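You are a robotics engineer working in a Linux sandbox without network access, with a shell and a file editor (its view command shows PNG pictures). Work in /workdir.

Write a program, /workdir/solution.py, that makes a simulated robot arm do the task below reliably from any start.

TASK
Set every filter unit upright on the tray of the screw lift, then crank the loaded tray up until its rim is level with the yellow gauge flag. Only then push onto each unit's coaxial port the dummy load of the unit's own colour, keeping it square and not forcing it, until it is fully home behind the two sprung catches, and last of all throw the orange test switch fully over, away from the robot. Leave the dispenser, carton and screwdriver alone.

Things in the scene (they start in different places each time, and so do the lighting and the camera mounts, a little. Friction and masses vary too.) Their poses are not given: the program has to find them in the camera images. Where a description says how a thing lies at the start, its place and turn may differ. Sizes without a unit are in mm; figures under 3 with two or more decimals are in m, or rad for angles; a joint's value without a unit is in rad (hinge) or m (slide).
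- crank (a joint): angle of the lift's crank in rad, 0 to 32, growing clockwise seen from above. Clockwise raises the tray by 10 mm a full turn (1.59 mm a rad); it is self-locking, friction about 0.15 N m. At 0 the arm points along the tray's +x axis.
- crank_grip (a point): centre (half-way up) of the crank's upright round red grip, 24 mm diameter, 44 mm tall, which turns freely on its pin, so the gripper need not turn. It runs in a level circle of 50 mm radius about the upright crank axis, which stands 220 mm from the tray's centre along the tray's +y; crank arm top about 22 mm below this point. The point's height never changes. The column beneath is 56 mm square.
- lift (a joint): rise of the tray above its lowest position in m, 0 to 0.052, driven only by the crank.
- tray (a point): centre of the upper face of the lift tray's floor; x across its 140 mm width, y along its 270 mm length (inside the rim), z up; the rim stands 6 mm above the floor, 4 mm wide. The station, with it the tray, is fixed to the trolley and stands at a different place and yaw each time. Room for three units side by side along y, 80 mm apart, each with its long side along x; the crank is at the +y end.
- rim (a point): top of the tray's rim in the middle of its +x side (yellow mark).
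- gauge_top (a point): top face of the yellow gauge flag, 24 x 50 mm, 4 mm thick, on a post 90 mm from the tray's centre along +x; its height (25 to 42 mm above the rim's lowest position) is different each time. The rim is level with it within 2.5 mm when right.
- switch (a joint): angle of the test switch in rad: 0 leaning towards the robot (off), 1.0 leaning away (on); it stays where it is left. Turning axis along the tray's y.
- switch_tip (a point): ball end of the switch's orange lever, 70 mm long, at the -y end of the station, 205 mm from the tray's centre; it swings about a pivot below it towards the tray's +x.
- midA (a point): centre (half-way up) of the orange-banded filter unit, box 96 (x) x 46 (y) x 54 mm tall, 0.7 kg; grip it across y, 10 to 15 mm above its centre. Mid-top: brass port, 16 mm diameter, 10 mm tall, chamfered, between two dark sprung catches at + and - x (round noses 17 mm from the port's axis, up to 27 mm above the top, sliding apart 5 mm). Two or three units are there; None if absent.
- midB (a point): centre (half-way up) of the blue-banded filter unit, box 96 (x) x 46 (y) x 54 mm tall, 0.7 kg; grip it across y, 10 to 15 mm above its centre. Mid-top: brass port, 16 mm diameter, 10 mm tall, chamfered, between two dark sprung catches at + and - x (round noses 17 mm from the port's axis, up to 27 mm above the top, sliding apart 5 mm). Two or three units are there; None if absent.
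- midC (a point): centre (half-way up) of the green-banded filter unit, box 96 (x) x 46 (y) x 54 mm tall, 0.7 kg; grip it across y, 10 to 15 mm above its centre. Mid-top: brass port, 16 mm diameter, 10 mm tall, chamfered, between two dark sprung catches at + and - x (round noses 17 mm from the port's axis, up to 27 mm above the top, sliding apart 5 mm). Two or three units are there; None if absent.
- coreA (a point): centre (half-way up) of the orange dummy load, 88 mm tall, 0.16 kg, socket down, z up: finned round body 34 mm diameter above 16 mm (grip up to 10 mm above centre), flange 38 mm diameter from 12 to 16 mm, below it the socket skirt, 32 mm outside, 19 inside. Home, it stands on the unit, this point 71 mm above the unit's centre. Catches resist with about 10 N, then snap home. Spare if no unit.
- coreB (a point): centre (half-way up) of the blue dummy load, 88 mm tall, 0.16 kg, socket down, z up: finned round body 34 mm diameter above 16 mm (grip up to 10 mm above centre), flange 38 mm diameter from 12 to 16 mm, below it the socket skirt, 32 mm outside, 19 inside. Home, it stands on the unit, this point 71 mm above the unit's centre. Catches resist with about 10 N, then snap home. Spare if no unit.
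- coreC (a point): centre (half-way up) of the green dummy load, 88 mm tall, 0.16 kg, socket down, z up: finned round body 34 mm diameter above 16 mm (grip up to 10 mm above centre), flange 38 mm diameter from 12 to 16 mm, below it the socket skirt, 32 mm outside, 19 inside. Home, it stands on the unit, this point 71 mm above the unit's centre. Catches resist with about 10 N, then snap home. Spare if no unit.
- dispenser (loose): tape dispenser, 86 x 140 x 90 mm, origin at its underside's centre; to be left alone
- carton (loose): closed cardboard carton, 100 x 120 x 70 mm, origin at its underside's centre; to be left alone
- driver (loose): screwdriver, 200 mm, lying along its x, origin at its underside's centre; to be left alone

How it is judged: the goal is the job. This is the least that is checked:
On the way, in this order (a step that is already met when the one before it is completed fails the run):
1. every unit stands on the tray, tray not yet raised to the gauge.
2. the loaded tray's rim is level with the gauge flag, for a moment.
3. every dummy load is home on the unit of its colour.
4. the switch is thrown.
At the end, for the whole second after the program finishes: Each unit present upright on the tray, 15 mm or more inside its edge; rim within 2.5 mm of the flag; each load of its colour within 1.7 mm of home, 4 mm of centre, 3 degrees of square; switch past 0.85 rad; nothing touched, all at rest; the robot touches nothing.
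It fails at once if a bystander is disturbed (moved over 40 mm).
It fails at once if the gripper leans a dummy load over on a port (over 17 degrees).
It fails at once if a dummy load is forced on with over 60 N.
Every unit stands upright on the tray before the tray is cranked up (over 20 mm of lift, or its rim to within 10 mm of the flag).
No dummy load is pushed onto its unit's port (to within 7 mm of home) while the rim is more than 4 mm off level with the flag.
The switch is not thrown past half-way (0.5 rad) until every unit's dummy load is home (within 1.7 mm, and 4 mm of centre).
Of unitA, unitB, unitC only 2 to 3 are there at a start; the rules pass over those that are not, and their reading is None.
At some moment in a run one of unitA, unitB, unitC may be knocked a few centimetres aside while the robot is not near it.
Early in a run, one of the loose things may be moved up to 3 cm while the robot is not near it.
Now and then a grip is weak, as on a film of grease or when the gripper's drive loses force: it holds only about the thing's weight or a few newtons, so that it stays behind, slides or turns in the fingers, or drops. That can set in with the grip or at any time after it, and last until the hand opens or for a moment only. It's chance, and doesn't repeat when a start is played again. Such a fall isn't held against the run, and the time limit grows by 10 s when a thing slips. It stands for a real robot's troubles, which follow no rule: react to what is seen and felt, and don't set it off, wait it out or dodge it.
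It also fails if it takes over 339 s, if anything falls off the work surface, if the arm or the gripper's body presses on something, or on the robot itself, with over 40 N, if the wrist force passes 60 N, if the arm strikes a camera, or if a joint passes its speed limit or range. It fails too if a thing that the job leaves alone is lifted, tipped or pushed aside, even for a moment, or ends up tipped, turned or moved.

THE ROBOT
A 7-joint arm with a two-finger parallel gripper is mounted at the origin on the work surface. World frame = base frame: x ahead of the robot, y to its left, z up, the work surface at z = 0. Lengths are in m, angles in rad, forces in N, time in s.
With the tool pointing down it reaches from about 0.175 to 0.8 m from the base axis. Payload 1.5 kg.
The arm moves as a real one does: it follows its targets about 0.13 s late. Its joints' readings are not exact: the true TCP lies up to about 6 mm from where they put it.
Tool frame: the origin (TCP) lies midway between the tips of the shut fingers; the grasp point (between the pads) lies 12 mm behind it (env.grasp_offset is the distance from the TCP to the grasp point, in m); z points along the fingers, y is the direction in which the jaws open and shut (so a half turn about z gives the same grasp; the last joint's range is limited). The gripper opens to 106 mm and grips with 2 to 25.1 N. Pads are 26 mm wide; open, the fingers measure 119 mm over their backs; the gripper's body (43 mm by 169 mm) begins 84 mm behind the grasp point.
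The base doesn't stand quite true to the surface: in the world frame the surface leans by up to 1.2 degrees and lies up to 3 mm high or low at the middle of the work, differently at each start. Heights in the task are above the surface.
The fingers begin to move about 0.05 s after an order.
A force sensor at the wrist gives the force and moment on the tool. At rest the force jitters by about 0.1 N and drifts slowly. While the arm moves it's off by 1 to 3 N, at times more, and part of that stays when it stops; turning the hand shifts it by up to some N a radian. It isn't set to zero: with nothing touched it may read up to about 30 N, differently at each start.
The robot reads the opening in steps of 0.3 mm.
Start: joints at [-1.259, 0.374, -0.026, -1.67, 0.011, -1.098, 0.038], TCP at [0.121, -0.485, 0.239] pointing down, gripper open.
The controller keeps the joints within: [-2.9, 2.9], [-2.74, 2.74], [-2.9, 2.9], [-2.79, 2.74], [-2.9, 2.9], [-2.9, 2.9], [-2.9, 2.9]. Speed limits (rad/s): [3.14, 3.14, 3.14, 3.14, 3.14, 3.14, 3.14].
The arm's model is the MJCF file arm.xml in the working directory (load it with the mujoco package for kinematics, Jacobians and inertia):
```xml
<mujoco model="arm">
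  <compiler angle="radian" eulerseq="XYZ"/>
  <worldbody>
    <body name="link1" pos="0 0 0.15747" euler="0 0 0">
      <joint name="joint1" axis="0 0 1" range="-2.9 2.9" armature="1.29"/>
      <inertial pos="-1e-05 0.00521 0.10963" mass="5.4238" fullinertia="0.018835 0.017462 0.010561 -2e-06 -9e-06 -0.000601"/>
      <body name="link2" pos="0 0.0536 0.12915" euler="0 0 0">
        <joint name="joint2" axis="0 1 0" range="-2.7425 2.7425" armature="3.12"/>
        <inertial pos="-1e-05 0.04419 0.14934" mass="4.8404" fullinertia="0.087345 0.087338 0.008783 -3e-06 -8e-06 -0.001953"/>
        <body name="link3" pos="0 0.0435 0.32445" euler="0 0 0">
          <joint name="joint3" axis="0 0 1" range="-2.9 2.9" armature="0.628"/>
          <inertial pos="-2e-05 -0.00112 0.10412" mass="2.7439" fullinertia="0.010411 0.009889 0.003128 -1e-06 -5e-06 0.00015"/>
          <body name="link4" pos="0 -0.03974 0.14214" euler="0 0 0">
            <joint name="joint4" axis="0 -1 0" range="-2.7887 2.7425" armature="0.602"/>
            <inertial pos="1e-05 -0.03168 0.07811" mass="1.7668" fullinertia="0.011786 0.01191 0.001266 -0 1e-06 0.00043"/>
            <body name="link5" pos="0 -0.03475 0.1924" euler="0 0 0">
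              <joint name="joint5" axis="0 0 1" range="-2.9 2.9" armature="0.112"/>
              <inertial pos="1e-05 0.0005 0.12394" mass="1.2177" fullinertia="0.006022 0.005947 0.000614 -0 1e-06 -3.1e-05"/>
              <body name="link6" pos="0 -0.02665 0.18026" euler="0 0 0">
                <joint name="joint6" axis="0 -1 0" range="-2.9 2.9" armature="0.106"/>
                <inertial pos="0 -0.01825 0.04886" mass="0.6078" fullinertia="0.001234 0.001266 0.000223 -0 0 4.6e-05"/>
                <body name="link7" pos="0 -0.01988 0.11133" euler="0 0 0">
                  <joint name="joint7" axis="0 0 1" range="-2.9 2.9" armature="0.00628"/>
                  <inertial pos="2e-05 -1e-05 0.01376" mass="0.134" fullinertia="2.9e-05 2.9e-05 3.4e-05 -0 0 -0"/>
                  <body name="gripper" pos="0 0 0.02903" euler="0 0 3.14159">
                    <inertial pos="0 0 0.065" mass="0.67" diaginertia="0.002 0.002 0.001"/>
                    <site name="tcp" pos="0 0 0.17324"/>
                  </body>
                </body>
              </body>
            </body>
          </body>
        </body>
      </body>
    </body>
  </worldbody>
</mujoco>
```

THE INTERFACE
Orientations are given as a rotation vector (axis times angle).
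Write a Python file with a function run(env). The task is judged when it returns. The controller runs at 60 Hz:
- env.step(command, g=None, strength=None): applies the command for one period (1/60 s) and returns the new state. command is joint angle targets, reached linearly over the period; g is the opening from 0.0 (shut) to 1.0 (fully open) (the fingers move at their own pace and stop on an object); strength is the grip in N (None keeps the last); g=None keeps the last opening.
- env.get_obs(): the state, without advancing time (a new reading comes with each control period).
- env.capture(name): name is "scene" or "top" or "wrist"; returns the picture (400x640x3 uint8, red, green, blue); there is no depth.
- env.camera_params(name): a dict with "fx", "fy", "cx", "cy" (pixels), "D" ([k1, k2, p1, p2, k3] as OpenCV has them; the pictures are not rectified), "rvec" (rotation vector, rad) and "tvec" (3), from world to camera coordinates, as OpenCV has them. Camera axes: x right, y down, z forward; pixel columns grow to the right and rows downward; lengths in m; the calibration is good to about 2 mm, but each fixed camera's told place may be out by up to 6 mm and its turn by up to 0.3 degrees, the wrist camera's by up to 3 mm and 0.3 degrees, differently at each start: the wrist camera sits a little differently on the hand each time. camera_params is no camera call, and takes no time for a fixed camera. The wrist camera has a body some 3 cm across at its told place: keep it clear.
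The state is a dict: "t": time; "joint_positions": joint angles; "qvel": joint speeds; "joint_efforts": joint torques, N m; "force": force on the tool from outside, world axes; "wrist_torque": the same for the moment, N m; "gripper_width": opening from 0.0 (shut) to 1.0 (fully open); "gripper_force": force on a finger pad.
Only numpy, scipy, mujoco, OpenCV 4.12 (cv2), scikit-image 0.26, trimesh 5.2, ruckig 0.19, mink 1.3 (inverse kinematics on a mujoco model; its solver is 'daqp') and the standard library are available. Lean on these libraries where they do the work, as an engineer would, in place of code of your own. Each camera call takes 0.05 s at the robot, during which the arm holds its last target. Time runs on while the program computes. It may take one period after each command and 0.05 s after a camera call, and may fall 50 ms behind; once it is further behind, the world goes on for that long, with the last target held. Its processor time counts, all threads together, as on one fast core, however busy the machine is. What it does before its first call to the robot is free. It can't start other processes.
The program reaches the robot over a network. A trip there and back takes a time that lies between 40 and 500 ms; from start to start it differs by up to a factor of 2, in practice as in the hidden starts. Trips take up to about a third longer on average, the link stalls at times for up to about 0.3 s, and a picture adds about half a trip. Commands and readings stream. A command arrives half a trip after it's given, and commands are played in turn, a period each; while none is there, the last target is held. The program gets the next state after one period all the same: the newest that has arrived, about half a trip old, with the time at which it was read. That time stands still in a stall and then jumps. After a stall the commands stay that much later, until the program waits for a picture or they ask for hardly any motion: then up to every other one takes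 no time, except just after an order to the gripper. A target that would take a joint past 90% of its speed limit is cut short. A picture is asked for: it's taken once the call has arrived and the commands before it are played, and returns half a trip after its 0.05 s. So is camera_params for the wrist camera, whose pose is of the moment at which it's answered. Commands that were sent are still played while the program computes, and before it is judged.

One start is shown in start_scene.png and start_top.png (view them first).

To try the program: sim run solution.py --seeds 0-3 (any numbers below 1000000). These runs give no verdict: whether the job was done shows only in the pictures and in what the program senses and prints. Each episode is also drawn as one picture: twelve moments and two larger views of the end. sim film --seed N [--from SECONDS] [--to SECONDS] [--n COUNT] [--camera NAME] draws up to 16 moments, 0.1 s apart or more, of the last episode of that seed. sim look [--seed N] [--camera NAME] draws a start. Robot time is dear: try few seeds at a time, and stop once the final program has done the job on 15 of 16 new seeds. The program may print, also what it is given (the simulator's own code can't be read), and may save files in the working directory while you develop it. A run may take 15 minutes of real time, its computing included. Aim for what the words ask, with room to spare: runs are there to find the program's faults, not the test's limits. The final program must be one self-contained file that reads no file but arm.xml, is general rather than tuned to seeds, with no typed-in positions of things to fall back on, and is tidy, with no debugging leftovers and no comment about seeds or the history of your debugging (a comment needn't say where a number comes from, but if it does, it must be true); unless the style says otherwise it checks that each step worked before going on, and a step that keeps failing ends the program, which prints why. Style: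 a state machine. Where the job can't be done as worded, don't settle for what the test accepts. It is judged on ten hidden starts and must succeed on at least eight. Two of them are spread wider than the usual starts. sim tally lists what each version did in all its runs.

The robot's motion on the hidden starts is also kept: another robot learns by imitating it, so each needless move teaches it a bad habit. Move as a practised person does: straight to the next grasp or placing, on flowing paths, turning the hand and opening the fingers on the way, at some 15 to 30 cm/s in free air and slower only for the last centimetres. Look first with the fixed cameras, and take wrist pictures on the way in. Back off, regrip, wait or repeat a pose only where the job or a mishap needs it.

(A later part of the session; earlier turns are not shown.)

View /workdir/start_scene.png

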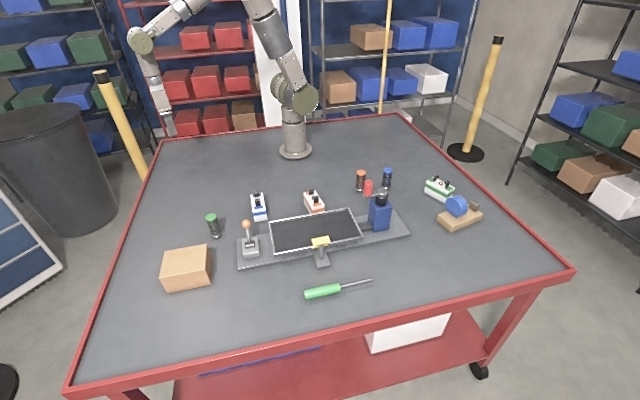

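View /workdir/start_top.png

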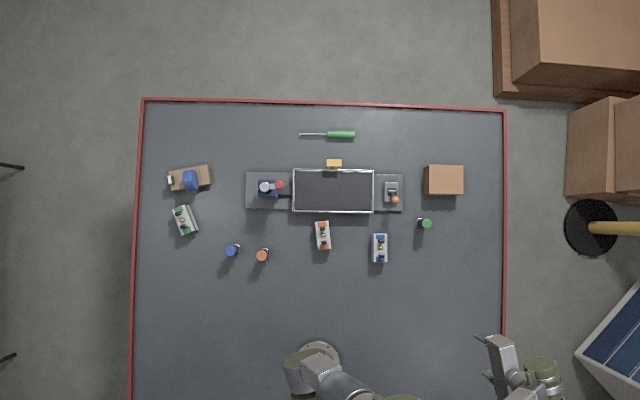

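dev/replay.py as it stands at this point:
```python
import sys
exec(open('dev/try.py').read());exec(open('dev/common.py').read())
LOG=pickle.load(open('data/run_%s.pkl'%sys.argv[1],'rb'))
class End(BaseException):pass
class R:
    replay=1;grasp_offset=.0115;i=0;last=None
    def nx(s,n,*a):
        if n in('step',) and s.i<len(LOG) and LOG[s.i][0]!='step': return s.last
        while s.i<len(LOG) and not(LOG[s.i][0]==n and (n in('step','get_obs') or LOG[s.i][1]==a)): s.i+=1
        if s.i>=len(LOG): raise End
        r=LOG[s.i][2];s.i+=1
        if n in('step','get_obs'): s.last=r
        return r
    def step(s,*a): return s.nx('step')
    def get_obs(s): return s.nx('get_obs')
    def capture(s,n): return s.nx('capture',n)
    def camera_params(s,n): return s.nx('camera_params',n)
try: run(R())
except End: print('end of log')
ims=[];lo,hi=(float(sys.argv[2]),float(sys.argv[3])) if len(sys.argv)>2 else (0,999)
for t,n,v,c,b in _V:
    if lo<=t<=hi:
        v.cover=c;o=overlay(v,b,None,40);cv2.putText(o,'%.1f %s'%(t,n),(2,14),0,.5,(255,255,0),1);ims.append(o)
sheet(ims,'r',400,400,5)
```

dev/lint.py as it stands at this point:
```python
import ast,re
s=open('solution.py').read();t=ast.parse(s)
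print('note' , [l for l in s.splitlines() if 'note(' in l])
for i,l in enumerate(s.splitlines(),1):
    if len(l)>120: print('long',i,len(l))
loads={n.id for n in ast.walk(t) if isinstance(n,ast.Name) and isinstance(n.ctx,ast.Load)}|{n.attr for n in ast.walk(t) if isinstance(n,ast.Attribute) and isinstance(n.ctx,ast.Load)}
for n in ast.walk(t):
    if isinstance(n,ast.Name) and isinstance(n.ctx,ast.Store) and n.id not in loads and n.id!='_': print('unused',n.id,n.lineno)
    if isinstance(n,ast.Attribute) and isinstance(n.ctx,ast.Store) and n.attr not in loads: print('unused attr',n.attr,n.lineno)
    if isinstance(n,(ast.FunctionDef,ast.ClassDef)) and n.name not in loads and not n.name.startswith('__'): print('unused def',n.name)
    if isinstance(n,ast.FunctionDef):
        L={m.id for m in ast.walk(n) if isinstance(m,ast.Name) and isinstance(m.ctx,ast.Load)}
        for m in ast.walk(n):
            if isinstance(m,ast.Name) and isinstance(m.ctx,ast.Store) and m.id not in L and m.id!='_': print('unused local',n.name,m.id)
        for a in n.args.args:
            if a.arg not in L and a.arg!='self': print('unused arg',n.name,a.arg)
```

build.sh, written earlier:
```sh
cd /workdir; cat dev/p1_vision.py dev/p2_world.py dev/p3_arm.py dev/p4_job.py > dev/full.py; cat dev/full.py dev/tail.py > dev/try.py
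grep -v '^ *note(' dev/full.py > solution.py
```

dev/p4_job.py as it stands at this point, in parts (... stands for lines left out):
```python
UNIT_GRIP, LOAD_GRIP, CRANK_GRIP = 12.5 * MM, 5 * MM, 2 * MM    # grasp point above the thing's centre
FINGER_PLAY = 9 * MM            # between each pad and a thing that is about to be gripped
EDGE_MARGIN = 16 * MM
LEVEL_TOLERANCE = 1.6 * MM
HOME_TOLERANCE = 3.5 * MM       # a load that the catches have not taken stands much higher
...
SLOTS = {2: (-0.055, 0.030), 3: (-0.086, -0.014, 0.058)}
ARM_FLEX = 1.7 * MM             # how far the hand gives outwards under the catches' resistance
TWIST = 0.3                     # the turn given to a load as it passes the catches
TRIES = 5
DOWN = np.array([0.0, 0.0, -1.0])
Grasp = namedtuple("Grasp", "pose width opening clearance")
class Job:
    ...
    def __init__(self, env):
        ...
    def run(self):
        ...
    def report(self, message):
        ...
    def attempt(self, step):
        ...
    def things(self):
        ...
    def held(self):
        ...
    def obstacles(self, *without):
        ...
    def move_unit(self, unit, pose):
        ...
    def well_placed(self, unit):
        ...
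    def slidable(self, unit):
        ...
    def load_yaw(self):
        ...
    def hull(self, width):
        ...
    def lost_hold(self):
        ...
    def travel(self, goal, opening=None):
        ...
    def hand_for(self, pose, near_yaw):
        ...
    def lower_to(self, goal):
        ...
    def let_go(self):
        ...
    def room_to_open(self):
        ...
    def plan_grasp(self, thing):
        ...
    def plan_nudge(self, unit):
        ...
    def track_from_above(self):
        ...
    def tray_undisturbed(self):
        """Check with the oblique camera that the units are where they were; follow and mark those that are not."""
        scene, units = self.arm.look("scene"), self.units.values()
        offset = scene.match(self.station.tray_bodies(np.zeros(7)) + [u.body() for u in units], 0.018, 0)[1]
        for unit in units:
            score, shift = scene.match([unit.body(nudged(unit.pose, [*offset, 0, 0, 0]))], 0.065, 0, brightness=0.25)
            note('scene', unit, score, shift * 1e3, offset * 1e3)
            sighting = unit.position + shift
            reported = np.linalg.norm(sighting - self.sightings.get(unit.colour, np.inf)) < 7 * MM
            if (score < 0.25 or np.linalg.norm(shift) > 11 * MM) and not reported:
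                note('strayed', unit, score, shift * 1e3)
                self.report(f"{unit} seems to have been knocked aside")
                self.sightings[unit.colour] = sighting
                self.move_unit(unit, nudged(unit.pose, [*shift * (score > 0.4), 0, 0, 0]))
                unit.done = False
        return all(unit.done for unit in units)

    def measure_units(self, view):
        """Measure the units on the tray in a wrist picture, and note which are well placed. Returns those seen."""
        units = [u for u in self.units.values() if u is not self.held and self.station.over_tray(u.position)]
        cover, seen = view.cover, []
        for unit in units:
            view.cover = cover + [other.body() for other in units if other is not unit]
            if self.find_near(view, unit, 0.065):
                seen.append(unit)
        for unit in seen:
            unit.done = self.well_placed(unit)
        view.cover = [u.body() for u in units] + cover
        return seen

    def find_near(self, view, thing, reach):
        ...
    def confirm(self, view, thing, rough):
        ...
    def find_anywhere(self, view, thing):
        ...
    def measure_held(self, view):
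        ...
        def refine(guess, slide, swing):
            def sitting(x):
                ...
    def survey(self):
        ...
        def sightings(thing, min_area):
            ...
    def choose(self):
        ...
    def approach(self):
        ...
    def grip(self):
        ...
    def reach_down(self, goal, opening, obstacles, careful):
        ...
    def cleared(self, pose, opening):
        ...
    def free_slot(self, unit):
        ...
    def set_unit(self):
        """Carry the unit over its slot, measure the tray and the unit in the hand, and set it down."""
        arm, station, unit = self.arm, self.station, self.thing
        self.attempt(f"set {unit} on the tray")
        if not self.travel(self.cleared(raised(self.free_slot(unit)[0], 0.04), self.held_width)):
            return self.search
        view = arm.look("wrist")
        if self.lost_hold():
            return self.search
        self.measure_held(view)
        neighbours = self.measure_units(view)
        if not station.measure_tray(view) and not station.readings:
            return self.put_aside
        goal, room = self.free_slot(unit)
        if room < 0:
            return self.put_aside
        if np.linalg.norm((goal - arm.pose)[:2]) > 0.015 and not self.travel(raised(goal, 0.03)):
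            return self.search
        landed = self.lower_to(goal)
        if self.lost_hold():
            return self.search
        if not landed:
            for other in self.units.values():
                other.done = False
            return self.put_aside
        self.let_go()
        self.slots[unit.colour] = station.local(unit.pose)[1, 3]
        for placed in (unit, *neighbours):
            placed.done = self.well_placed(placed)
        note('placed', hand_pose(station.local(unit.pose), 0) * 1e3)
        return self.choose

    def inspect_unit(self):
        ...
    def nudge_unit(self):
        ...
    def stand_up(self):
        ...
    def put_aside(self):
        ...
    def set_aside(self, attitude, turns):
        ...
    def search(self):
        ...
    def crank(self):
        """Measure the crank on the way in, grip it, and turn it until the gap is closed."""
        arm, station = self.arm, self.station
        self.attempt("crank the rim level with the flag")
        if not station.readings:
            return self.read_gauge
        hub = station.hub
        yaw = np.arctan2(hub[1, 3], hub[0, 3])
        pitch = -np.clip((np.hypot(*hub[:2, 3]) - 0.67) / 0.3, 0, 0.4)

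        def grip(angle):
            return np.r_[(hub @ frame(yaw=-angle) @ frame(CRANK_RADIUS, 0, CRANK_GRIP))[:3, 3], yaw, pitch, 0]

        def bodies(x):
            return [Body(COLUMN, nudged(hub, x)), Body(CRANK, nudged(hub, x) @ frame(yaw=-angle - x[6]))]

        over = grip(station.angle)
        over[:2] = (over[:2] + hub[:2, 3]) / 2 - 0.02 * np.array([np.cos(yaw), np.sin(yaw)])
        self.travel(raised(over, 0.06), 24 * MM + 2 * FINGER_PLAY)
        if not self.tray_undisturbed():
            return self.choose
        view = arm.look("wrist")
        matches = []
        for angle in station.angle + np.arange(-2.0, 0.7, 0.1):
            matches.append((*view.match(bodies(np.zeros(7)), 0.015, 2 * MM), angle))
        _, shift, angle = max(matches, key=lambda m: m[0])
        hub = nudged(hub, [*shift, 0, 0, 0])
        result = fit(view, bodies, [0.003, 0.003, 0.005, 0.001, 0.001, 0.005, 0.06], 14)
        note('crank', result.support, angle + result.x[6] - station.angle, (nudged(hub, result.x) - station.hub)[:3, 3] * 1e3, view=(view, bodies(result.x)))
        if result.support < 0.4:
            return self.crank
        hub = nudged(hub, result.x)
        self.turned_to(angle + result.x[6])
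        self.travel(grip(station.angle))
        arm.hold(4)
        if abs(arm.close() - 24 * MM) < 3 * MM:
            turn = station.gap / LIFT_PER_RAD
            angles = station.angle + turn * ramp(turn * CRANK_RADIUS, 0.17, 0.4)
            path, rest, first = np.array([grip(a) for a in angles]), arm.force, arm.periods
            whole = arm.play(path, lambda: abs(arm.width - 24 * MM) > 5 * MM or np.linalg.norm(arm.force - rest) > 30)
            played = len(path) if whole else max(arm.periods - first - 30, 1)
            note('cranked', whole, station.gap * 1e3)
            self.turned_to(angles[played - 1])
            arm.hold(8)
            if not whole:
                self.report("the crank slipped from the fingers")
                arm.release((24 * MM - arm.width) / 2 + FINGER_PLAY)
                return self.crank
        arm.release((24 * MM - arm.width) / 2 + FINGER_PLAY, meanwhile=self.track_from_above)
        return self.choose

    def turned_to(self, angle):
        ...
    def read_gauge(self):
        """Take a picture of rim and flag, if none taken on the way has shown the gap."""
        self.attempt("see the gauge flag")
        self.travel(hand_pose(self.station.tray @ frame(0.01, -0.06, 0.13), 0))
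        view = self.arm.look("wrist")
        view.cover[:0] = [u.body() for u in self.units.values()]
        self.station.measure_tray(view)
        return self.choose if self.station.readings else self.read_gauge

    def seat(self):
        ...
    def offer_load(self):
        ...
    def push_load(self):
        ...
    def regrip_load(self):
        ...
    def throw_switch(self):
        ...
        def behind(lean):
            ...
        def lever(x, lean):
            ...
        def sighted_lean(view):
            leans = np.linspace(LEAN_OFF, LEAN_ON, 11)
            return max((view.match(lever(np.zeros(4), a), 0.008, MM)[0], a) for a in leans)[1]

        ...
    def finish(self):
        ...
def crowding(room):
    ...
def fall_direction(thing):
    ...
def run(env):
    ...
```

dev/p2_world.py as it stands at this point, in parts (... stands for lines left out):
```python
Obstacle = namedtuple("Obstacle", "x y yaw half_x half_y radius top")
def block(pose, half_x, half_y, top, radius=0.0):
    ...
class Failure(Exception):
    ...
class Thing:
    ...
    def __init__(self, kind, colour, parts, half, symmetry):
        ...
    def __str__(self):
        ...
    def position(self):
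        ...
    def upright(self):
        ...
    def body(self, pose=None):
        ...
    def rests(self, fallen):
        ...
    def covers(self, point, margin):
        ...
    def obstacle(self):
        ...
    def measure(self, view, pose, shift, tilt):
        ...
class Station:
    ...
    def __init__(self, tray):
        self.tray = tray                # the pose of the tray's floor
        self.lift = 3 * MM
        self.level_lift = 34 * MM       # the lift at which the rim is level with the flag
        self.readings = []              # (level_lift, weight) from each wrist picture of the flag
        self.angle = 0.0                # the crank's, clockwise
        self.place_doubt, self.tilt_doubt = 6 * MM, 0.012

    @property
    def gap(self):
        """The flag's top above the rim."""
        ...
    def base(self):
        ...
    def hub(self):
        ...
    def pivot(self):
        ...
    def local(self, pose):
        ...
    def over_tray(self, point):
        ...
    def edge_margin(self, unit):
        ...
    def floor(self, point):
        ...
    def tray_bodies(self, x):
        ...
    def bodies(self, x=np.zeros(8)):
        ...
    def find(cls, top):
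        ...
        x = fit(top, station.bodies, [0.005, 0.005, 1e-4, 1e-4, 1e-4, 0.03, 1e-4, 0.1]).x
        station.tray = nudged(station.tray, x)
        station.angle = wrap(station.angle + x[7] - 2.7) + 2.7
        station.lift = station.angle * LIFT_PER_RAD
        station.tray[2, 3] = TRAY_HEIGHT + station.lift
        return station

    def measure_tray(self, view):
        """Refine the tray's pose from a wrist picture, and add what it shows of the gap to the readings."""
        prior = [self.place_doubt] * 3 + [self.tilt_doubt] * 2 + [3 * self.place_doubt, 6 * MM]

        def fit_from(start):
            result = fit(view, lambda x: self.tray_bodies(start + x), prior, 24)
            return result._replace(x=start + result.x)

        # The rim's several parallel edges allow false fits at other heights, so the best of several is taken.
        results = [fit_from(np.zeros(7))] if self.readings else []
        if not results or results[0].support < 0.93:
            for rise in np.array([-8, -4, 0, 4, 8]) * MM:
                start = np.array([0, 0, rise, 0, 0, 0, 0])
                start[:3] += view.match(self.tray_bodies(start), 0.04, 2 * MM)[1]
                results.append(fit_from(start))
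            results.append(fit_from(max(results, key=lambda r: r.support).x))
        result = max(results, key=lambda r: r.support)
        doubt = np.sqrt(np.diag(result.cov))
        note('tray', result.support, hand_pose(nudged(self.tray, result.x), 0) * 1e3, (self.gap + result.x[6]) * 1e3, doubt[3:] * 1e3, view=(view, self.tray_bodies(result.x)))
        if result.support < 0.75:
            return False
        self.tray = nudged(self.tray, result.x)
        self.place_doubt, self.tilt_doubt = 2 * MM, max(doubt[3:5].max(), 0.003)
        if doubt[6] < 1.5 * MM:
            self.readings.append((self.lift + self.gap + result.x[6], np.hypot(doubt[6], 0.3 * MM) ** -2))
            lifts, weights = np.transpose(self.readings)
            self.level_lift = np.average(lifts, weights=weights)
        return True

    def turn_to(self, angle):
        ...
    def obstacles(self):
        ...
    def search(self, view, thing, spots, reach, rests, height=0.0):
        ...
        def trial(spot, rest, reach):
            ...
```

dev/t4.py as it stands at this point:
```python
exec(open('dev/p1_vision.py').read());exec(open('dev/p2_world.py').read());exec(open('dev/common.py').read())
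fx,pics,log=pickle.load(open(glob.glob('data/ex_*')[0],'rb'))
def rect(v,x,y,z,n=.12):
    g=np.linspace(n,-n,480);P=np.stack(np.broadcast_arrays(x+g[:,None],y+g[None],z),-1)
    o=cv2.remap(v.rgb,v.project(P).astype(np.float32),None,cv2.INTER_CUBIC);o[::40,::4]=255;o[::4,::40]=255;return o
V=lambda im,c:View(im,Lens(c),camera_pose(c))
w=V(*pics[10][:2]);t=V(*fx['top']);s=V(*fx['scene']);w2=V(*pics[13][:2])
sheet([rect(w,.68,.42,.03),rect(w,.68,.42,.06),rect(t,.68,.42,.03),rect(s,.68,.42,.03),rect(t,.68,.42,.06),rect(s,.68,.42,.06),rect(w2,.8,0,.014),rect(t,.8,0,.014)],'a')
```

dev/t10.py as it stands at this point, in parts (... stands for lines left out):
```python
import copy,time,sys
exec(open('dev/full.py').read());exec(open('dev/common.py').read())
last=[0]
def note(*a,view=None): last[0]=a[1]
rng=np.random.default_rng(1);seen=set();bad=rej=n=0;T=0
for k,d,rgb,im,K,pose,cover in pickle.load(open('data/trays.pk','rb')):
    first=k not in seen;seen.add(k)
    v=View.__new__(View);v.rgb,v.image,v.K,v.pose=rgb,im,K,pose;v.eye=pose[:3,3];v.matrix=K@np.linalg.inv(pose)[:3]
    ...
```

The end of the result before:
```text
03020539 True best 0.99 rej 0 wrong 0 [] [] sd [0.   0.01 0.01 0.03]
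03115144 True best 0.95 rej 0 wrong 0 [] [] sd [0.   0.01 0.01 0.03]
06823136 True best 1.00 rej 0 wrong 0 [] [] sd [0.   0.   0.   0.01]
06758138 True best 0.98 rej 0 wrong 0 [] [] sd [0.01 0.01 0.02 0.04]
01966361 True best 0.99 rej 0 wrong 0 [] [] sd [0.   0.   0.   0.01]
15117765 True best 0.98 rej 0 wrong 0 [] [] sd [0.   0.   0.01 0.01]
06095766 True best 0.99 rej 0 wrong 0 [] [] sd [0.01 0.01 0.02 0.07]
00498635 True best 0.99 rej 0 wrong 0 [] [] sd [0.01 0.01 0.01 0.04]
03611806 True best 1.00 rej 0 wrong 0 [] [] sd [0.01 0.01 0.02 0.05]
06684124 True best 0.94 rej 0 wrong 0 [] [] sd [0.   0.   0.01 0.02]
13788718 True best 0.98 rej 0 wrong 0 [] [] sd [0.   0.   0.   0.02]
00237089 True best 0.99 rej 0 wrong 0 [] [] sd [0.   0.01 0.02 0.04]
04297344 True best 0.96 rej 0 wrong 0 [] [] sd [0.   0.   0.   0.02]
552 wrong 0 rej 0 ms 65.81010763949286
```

```bash
cd /workdir && cat dev/cap0.py; cat dev/t5.py; for f in data/run_*.pkl; do k=${f:9:8}; python dev/replay.py $k 0 0 2>&1 | grep -E " crank | switch | scene " | awk -v k=$k '/scene/{if(s++)next} {print k,$0}' | cut -c1-130; done
```

```text
import numpy as np, pickle, time, os
def run(env):
    o=env.get_obs(); print(o, env.grasp_offset, [a for a in dir(env) if not a.startswith('_')], os.getcwd())
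    d={}
    for n in ['top','scene','wrist']:
        im=env.capture(n); t=env.get_obs()['t']; p=env.camera_params(n); print(n,p,t,env.get_obs()['t'])
        d[n]=(im,p)
    d['obs']=o
    pickle.dump(d,open('data/start_%d.pkl'%(time.time()*1000%1e9),'wb'))
exec(open('dev/try.py').read());exec(open('dev/common.py').read())
import time
for f in sorted(glob.glob('data/start_*')):
    D=pickle.load(open(f,'rb'))
    class E:
        grasp_offset=.0115
        def get_obs(s):return D['obs']
        def capture(s,n):return D[n][0]
        def camera_params(s,n):return D[n][1]
    j=Job(E());t=time.time();j.survey();t1=time.time();j.choose();g=j.plan_grasp(j.thing);p=j.path_to(raised(g[0],.075));print(t1-t,time.time()-t1,len(p),[j.plan_grasp(u)[0][3:5] for u in j.units.values()])
00498635  26.2 scene the orange unit 0.721 [ 0.98 -1.01  0.  ] [-2.62  6.41  0.  ]
00498635  26.8 crank 0.717 -0.006 [ 0.56 -0.55 -0.02]
01966361  18.3 scene the orange unit 0.435 [ 1.73 -0.63 -0.  ] [ 0.16  3.62 -0.  ]
01966361  18.8 crank 0.587 0.047 [ 0.65  1.52 -3.29]
01966361  22.9 s: the crank slipped from the fingers
01966361  24.7 crank 0.663 -0.036 [ 0.43  1.17 -4.25]
01966361  65.0 switch 1.000 -0.468 [-0.05 -0.23  0.79]
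01966361  68.1 s: done; the switch is over and the units stand 17 mm or more inside the tray's edge
03020539  25.0 scene the orange unit 0.484 [-2.73  2.37  0.  ] [-4.77  1.82 -0.  ]
03020539  25.6 crank 0.652 -0.024 [ 0.07  0.46 -1.58]
03020539  73.2 switch 1.000 -0.421 [ 0.04  0.17 -0.18]
03020539  76.5 s: done; the switch is over and the units stand 18 mm or more inside the tray's edge
03611806  24.8 scene the orange unit 0.626 [-0.54 -1.37 -0.  ] [-6.12  7.36 -0.  ]
03611806  25.4 crank 0.863 -0.030 [-0.55  0.51 -1.95]
03611806  78.2 switch 1.000 -0.510 [ 0.06 -1.19 -0.81]
03611806  81.3 s: done; the switch is over and the units stand 19 mm or more inside the tray's edge
04297344  31.0 scene the orange unit 0.673 [ 1.65 -1.49 -0.  ] [-1.3   9.53  0.  ]
04297344  31.7 crank 0.658 0.048 [ 2.4   1.3  -0.02]
04297344  62.6 switch 1.000 -0.474 [-0.06 -0.08  1.12]
04297344  65.9 s: done; the switch is over and the units stand 20 mm or more inside the tray's edge
06095766  31.6 scene the orange unit 0.601 [-0.05 -0.12  0.  ] [-0.19  4.05  0.  ]
06095766  32.1 crank 0.728 -0.044 [ 1.23  1.12 -0.4 ]
06684124  46.6 scene the orange unit 0.483 [-1.45 -0.6  -0.  ] [-13.52   6.06  -0.  ]
06684124  47.1 crank 0.967 0.019 [ 0.85  1.6  -1.57]
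06684124  50.3 s: the crank slipped from the fingers
06684124  60.0 crank 0.709 0.005 [ 0.64 -0.6  -5.77]
06684124  97.3 switch 1.000 -0.552 [-0.15 -0.17  0.47]
06684124 100.4 s: done; the switch is over and the units stand 19 mm or more inside the tray's edge
06758138  22.9 scene the orange unit 0.607 [ 2.5  -1.39  0.  ] [-8.51  6.48 -0.  ]
06758138  23.4 crank 0.556 0.027 [ 0.    0.22 -5.48]
06758138  69.7 switch 1.000 -0.469 [ 0.08 -0.49  0.49]
06758138  72.8 s: done; the switch is over and the units stand 19 mm or more inside the tray's edge
06823136  18.2 scene the blue unit 0.448 [ 2.27 -0.27  0.  ] [-4.76  3.73  0.  ]
06823136  18.9 crank 0.563 0.008 [-0.76 -0.29 -5.08]
06823136  57.9 switch 1.000 -0.451 [ 0.18  0.28 -1.79]
06823136  61.1 s: done; the switch is over and the units stand 18 mm or more inside the tray's edge
13788718  17.5 scene the orange unit 0.512 [-0.57  0.3  -0.  ] [-0.36  5.52 -0.  ]
13788718  18.0 crank 0.653 -0.056 [ 1.47  0.34 -0.98]
13788718  54.5 switch 1.000 -0.546 [-0.12 -0.88 -0.08]
13788718  57.6 s: done; the switch is over and the units stand 20 mm or more inside the tray's edge
15117765  27.6 scene the orange unit 0.580 [1.92 0.89 0.  ] [-11.51   4.79  -0.  ]
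15117765  28.0 crank 0.684 0.030 [ 1.61  0.45 -1.49]
```

```bash
cd /workdir && cat > dev/e13.py <<'EOF'
exec(open('dev/ed.py').read())
sub('p4_job.py',
 ("""        if not station.measure_tray(view) and not station.readings:
            return self.put_aside
""","""        if not self.measure_tray(view) and not station.readings:
            return self.put_aside
"""),
 ("""            station.measure_tray(view)
            self.report""","""            self.measure_tray(view)
            self.report"""),
 ("        self.station.measure_tray(view)\n        return self.choose if","        self.measure_tray(view)\n        return self.choose if"),
 ("""    def measure_units(self, view):""",'''    def measure_tray(self, view):
        """Measure the tray. Its first wrist picture also shows how far out the overhead camera's survey is."""
        station = self.station
        first, before = not station.readings, station.tray
        seen = station.measure_tray(view)
        if first:
            shift = frame(*(station.tray - before)[:2, 3])
            self.arm.cameras["top"] = shift @ self.arm.cameras["top"]
            for thing in self.things:
                if not station.over_tray(thing.position):
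                    thing.pose = shift @ thing.pose
        return seen

    def measure_units(self, view):'''),
 ("""        if not landed:
            for other""","""        if not landed:
            station.forget_readings()
            for other"""),
 ("[u.body() for u in units], 0.018, 0)","[u.body() for u in units], 0.028, 0)"),
 ("view.match(bodies(np.zeros(7)), 0.015, 2 * MM)","view.match(bodies(np.zeros(7)), 0.02, 2 * MM)"),
 ("view.match(lever(np.zeros(4), a), 0.008, MM)","view.match(lever(np.zeros(4), a), 0.01, MM)"))
sub('p2_world.py',
 ("""        self.readings = []              # (level_lift, weight) from each wrist picture of the flag
        self.angle = 0.0                # the crank's, clockwise
""","""        self.angle = 0.0                # the crank's, clockwise
        self.forget_readings()

    def forget_readings(self):
        self.readings = []              # (level_lift, weight) from each wrist picture of the flag
"""))
EOF
python dev/e13.py; sh dev/build.sh; python dev/lint.py
cat > dev/cap2.py <<'EOF'
import pickle
def run(env):
    o=env.get_obs(); d={'obs':o}
    for n in ['top','scene','wrist']: d[n]=(env.capture(n),env.camera_params(n))
    k='%08d'%(abs(o['force'][0])*1e6); print(k); pickle.dump(d,open('data/start_k%s.pkl'%k,'wb'))
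EOF
sim run dev/cap2.py --seeds 200-229 | grep -c printed
cat > dev/t11.py <<'EOF'
exec(open('dev/full.py').read());exec(open('dev/common.py').read())
N=[]
def note(*a,view=None): N.append((a,view))
I=[]
for f in sorted(glob.glob('data/start_k*')):
    D=pickle.load(open(f,'rb'));N.clear()
    class E:
        grasp_offset=.0115
        def get_obs(s):return D['obs']
        def capture(s,n):return D[n][0]
        def camera_params(s,n):return D[n][1]
    j=Job(E())
    try: r=j.survey()
    except Failure as e: print(f,e);continue
    print(f[11:20],r.__name__,len(j.units),len(j.loads),len(j.bystanders),'pads %.2f'%N[0][0][2],N[0][0][1],'by',np.array([a[2] for a,_ in N[1:4]]),*[(np.sort(a[2])[::-1][:2],np.sort(a[3])[::-1][:2]) for a,_ in N[4:7]] if 0 else ['|%s %s'%(np.sort(a[2])[::-1][:2],np.sort(a[3])[::-1][:2]) for a,_ in N[4:7]],'room %.0f'%(1e3*min(j.plan_grasp(t).clearance for t in [*j.units.values(),*j.loads.values()])), 'hub %.2f'%np.hypot(*j.station.hub[:2,3]))
    v,b=N[-1][1];o=overlay(v,b,1.2,15);cv2.putText(o,f[11:20],(2,14),0,.5,(255,255,0),1);I.append(o)
sheet(I[:15],'s1',640,330,3);sheet(I[15:],'s2',640,330,3)
EOF
python dev/t11.py
```

```text
note []
unused attr target_position 620
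unused attr max_velocity 621
unused attr max_acceleration 621
unused attr max_jerk 621
30
k00196854 choose 3 3 3 pads 0.53 [ 0.14 -0.82 -1.37] by [0.85 0.45 0.78] |[0.78 0.77] [1.08 0.72] |[0.67 0.67] [1.09 0.47] |[0.74 0.73] [0.86 0.62] room 28 hub 0.68
k00648028 choose 3 3 3 pads 0.56 [-0.52 -0.71 -0.79] by [0.76 0.81 0.84] |[0.61 0.61] [1.11 0.64] |[0.76 0.76] [1.05 0.46] |[0.74 0.74] [0.98 0.62] room 34 hub 0.66
k00844146 choose 2 3 3 pads 0.20 [ 1.58  1.08 -0.24] by [0.93 0.61 0.86] |[0.78 0.78] [1.16 0.54] |[0.54 0.54] [1.06 0.46] |[0.5] [1.01 0.61] room 48 hub 0.67
k00893188 choose 3 3 3 pads 0.72 [-1.36  0.93 -1.62] by [0.58 0.76 0.78] |[0.74 0.74] [1.03 0.55] |[0.74 0.74] [1.05 0.51] |[0.67 0.67] [0.96 0.58] room 22 hub 0.59
k01058301 choose 2 3 3 pads 0.67 [ 2.54  2.52 -0.38] by [0.82 0.74 0.67] |[0.74 0.74] [1.15 0.55] |[0.77 0.76] [1.09 0.4 ] |[0.5] [0.98 0.57] room 37 hub 0.63
k01356795 choose 3 3 3 pads 0.68 [2.08 2.13 1.35] by [0.57 0.76 0.84] |[0.76 0.76] [1.14 0.61] |[0.78 0.78] [1.13 0.56] |[0.6  0.59] [0.89 0.61] room 38 hub 0.66
k01716909 choose 3 3 3 pads 0.65 [-1.47 -1.07  0.62] by [0.85 0.7  0.75] |[0.71 0.71] [1.15 0.69] |[0.79 0.79] [1.15 0.48] |[0.76 0.75] [1.  0.4] room 38 hub 0.58
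k01840796 choose 2 3 3 pads 0.66 [-0.16  1.2  -1.25] by [0.77 0.81 0.85] |[0.68 0.68] [1.15 0.56] |[0.5  0.44] [1.1 0.4] |[0.7 0.7] [0.96 0.61] room 29 hub 0.62
k02762406 choose 2 3 3 pads 0.66 [-0.12  1.41 -1.5 ] by [0.83 0.7  0.68] |[0.5 0.5] [1.12 0.84] |[0.74 0.74] [1.1 0.5] |[0.74 0.74] [0.98 0.56] room 62 hub 0.66
k03121793 choose 2 3 3 pads 0.64 [ 0.76  0.53 -1.58] by [0.84 0.6  0.74] |[0.69 0.69] [1.13 0.75] |[0.5  0.43] [1.05 0.4 ] |[0.67 0.66] [0.77 0.4 ] room 9 hub 0.61
k03219401 choose 3 3 3 pads 0.67 [ 1.57 -0.85 -2.67] by [0.88 0.53 0.81] |[0.57 0.56] [1.01 0.6 ] |[0.66 0.66] [1.08 0.51] |[0.69 0.68] [1.03 0.65] room 74 hub 0.63
k03738279 choose 2 3 3 pads 0.69 [-0.99 -1.26  0.11] by [0.83 0.65 0.69] |[0.5  0.45] [1.06 0.48] |[0.73 0.72] [1.04 0.49] |[0.69 0.68] [0.86 0.61] room 27 hub 0.57
k04059830 choose 2 3 3 pads 0.66 [-0.64 -0.62 -1.  ] by [0.74 0.77 0.71] |[0.77 0.76] [1.14 0.67] |[0.5  0.45] [1.11 0.4 ] |[0.72 0.71] [1.01 0.4 ] room 29 hub 0.64
k04618026 choose 2 3 3 pads 0.60 [-1.49  0.19 -1.89] by [0.89 0.51 0.82] |[0.73 0.72] [1.15 0.55] |[0.5] [0.75 0.4 ] |[0.74 0.73] [0.87 0.63] room 18 hub 0.67
k05918071 choose 3 3 3 pads 0.45 [ 1.24  0.92 -0.64] by [0.83 0.77 0.76] |[0.79 0.79] [1.13 0.61] |[0.75 0.75] [1.11 0.49] |[0.72 0.72] [0.93 0.4 ] room 22 hub 0.59
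k06194321 choose 2 3 3 pads 0.66 [-1.64 -1.28 -1.39] by [0.84 0.67 0.71] |[0.79 0.79] [1.13 0.7 ] |[0.5  0.45] [1.09 0.4 ] |[0.73 0.73] [1.04 0.4 ] room 45 hub 0.69
k07256187 choose 2 3 3 pads 0.77 [ 0.73  2.77 -1.26] by [0.74 0.78 0.8 ] |[0.61 0.6 ] [1.11 0.57] |[0.73 0.72] [1.04 0.4 ] |[0.5] [1.01 0.57] room 21 hub 0.65
k07406182 choose 2 3 3 pads 0.63 [0.21 1.34 1.12] by [0.86 0.71 0.66] |[0.76 0.76] [1.14 0.87] |[0.5] [1.1 0.4] |[0.77 0.77] [1.05 0.56] room 33 hub 0.67
k07509902 choose 3 3 3 pads 0.67 [-1.68 -1.13 -0.86] by [0.82 0.76 0.67] |[0.74 0.74] [1.15 0.61] |[0.77 0.77] [1.12 0.47] |[0.68 0.68] [0.96 0.45] room 28 hub 0.63
k07718581 choose 2 3 3 pads 0.68 [2.35 2.16 0.45] by [0.84 0.72 0.68] |[0.8 0.8] [1.16 0.62] |[0.5  0.48] [1.13 0.4 ] |[0.72 0.71] [0.97 0.52] room 38 hub 0.67
k08253543 choose 2 3 3 pads 0.60 [ 0.96  1.14 -1.78] by [0.84 0.77 0.84] |[0.76 0.76] [1.08 0.82] |[0.74 0.74] [1.09 0.52] |[0.5] [1.01 0.56] room 18 hub 0.63
k08719899 choose 3 3 3 pads 0.69 [-1.77  1.97 -1.56] by [0.84 0.64 0.82] |[0.67 0.67] [1.16 0.86] |[0.62 0.61] [1.12 0.5 ] |[0.67 0.67] [1.  0.4] room 13 hub 0.61
k08807670 choose 2 3 3 pads 0.54 [-0.78  0.06 -2.79] by [0.84 0.73 0.77] |[0.75 0.74] [1.03 0.59] |[0.74 0.74] [1.03 0.55] |[0.5] [0.99 0.4 ] room 37 hub 0.60
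k09328490 choose 2 3 3 pads 0.58 [-0.55  0.39  0.39] by [0.81 0.74 0.65] |[0.51 0.5 ] [1.09 0.4 ] |[0.77 0.76] [1.11 0.42] |[0.73 0.73] [1.05 0.4 ] room 22 hub 0.60
k10838709 choose 3 3 3 pads 0.72 [ 1.12 -0.67  1.35] by [0.78 0.78 0.79] |[0.63 0.63] [1.06 0.84] |[0.75 0.75] [1.12 0.6 ] |[0.76 0.76] [1.01 0.4 ] room 29 hub 0.62
k12030244 choose 3 3 3 pads 0.65 [-2.44  2.1   0.4 ] by [0.86 0.5  0.81] |[0.66 0.66] [0.97 0.69] |[0.75 0.75] [0.68 0.4 ] |[0.74 0.74] [0.81 0.64] room 12 hub 0.61
k13517165 choose 2 3 3 pads 0.61 [0.58 0.03 0.42] by [0.81 0.74 0.87] |[0.65 0.65] [1.06 0.56] |[0.79 0.79] [1.09 0.53] |[0.5  0.46] [0.89 0.61] room 14 hub 0.59
k14415131 choose 2 3 3 pads 0.70 [ 1.06  0.01 -0.58] by [0.75 0.78 0.83] |[0.76 0.76] [1.06 0.6 ] |[0.55 0.55] [1.08 0.51] |[0.5] [0.97 0.61] room 32 hub 0.59
k15433843 choose 2 3 3 pads 0.51 [-1.85 -1.33 -0.24] by [0.9  0.67 0.78] |[0.82 0.81] [1.06 0.57] |[0.67 0.66] [1.12 0.51] |[0.5] [0.91 0.4 ] room 26 hub 0.69
k17078535 choose 3 3 3 pads 0.58 [ 1.4   0.51 -1.71] by [0.81 0.75 0.73] |[0.75 0.75] [1.11 0.51] |[0.81 0.81] [1.02 0.51] |[0.73 0.73] [1.05 0.57] room 43 hub 0.67
```

View /workdir/pics/s1.png

View /workdir/pics/s2.png

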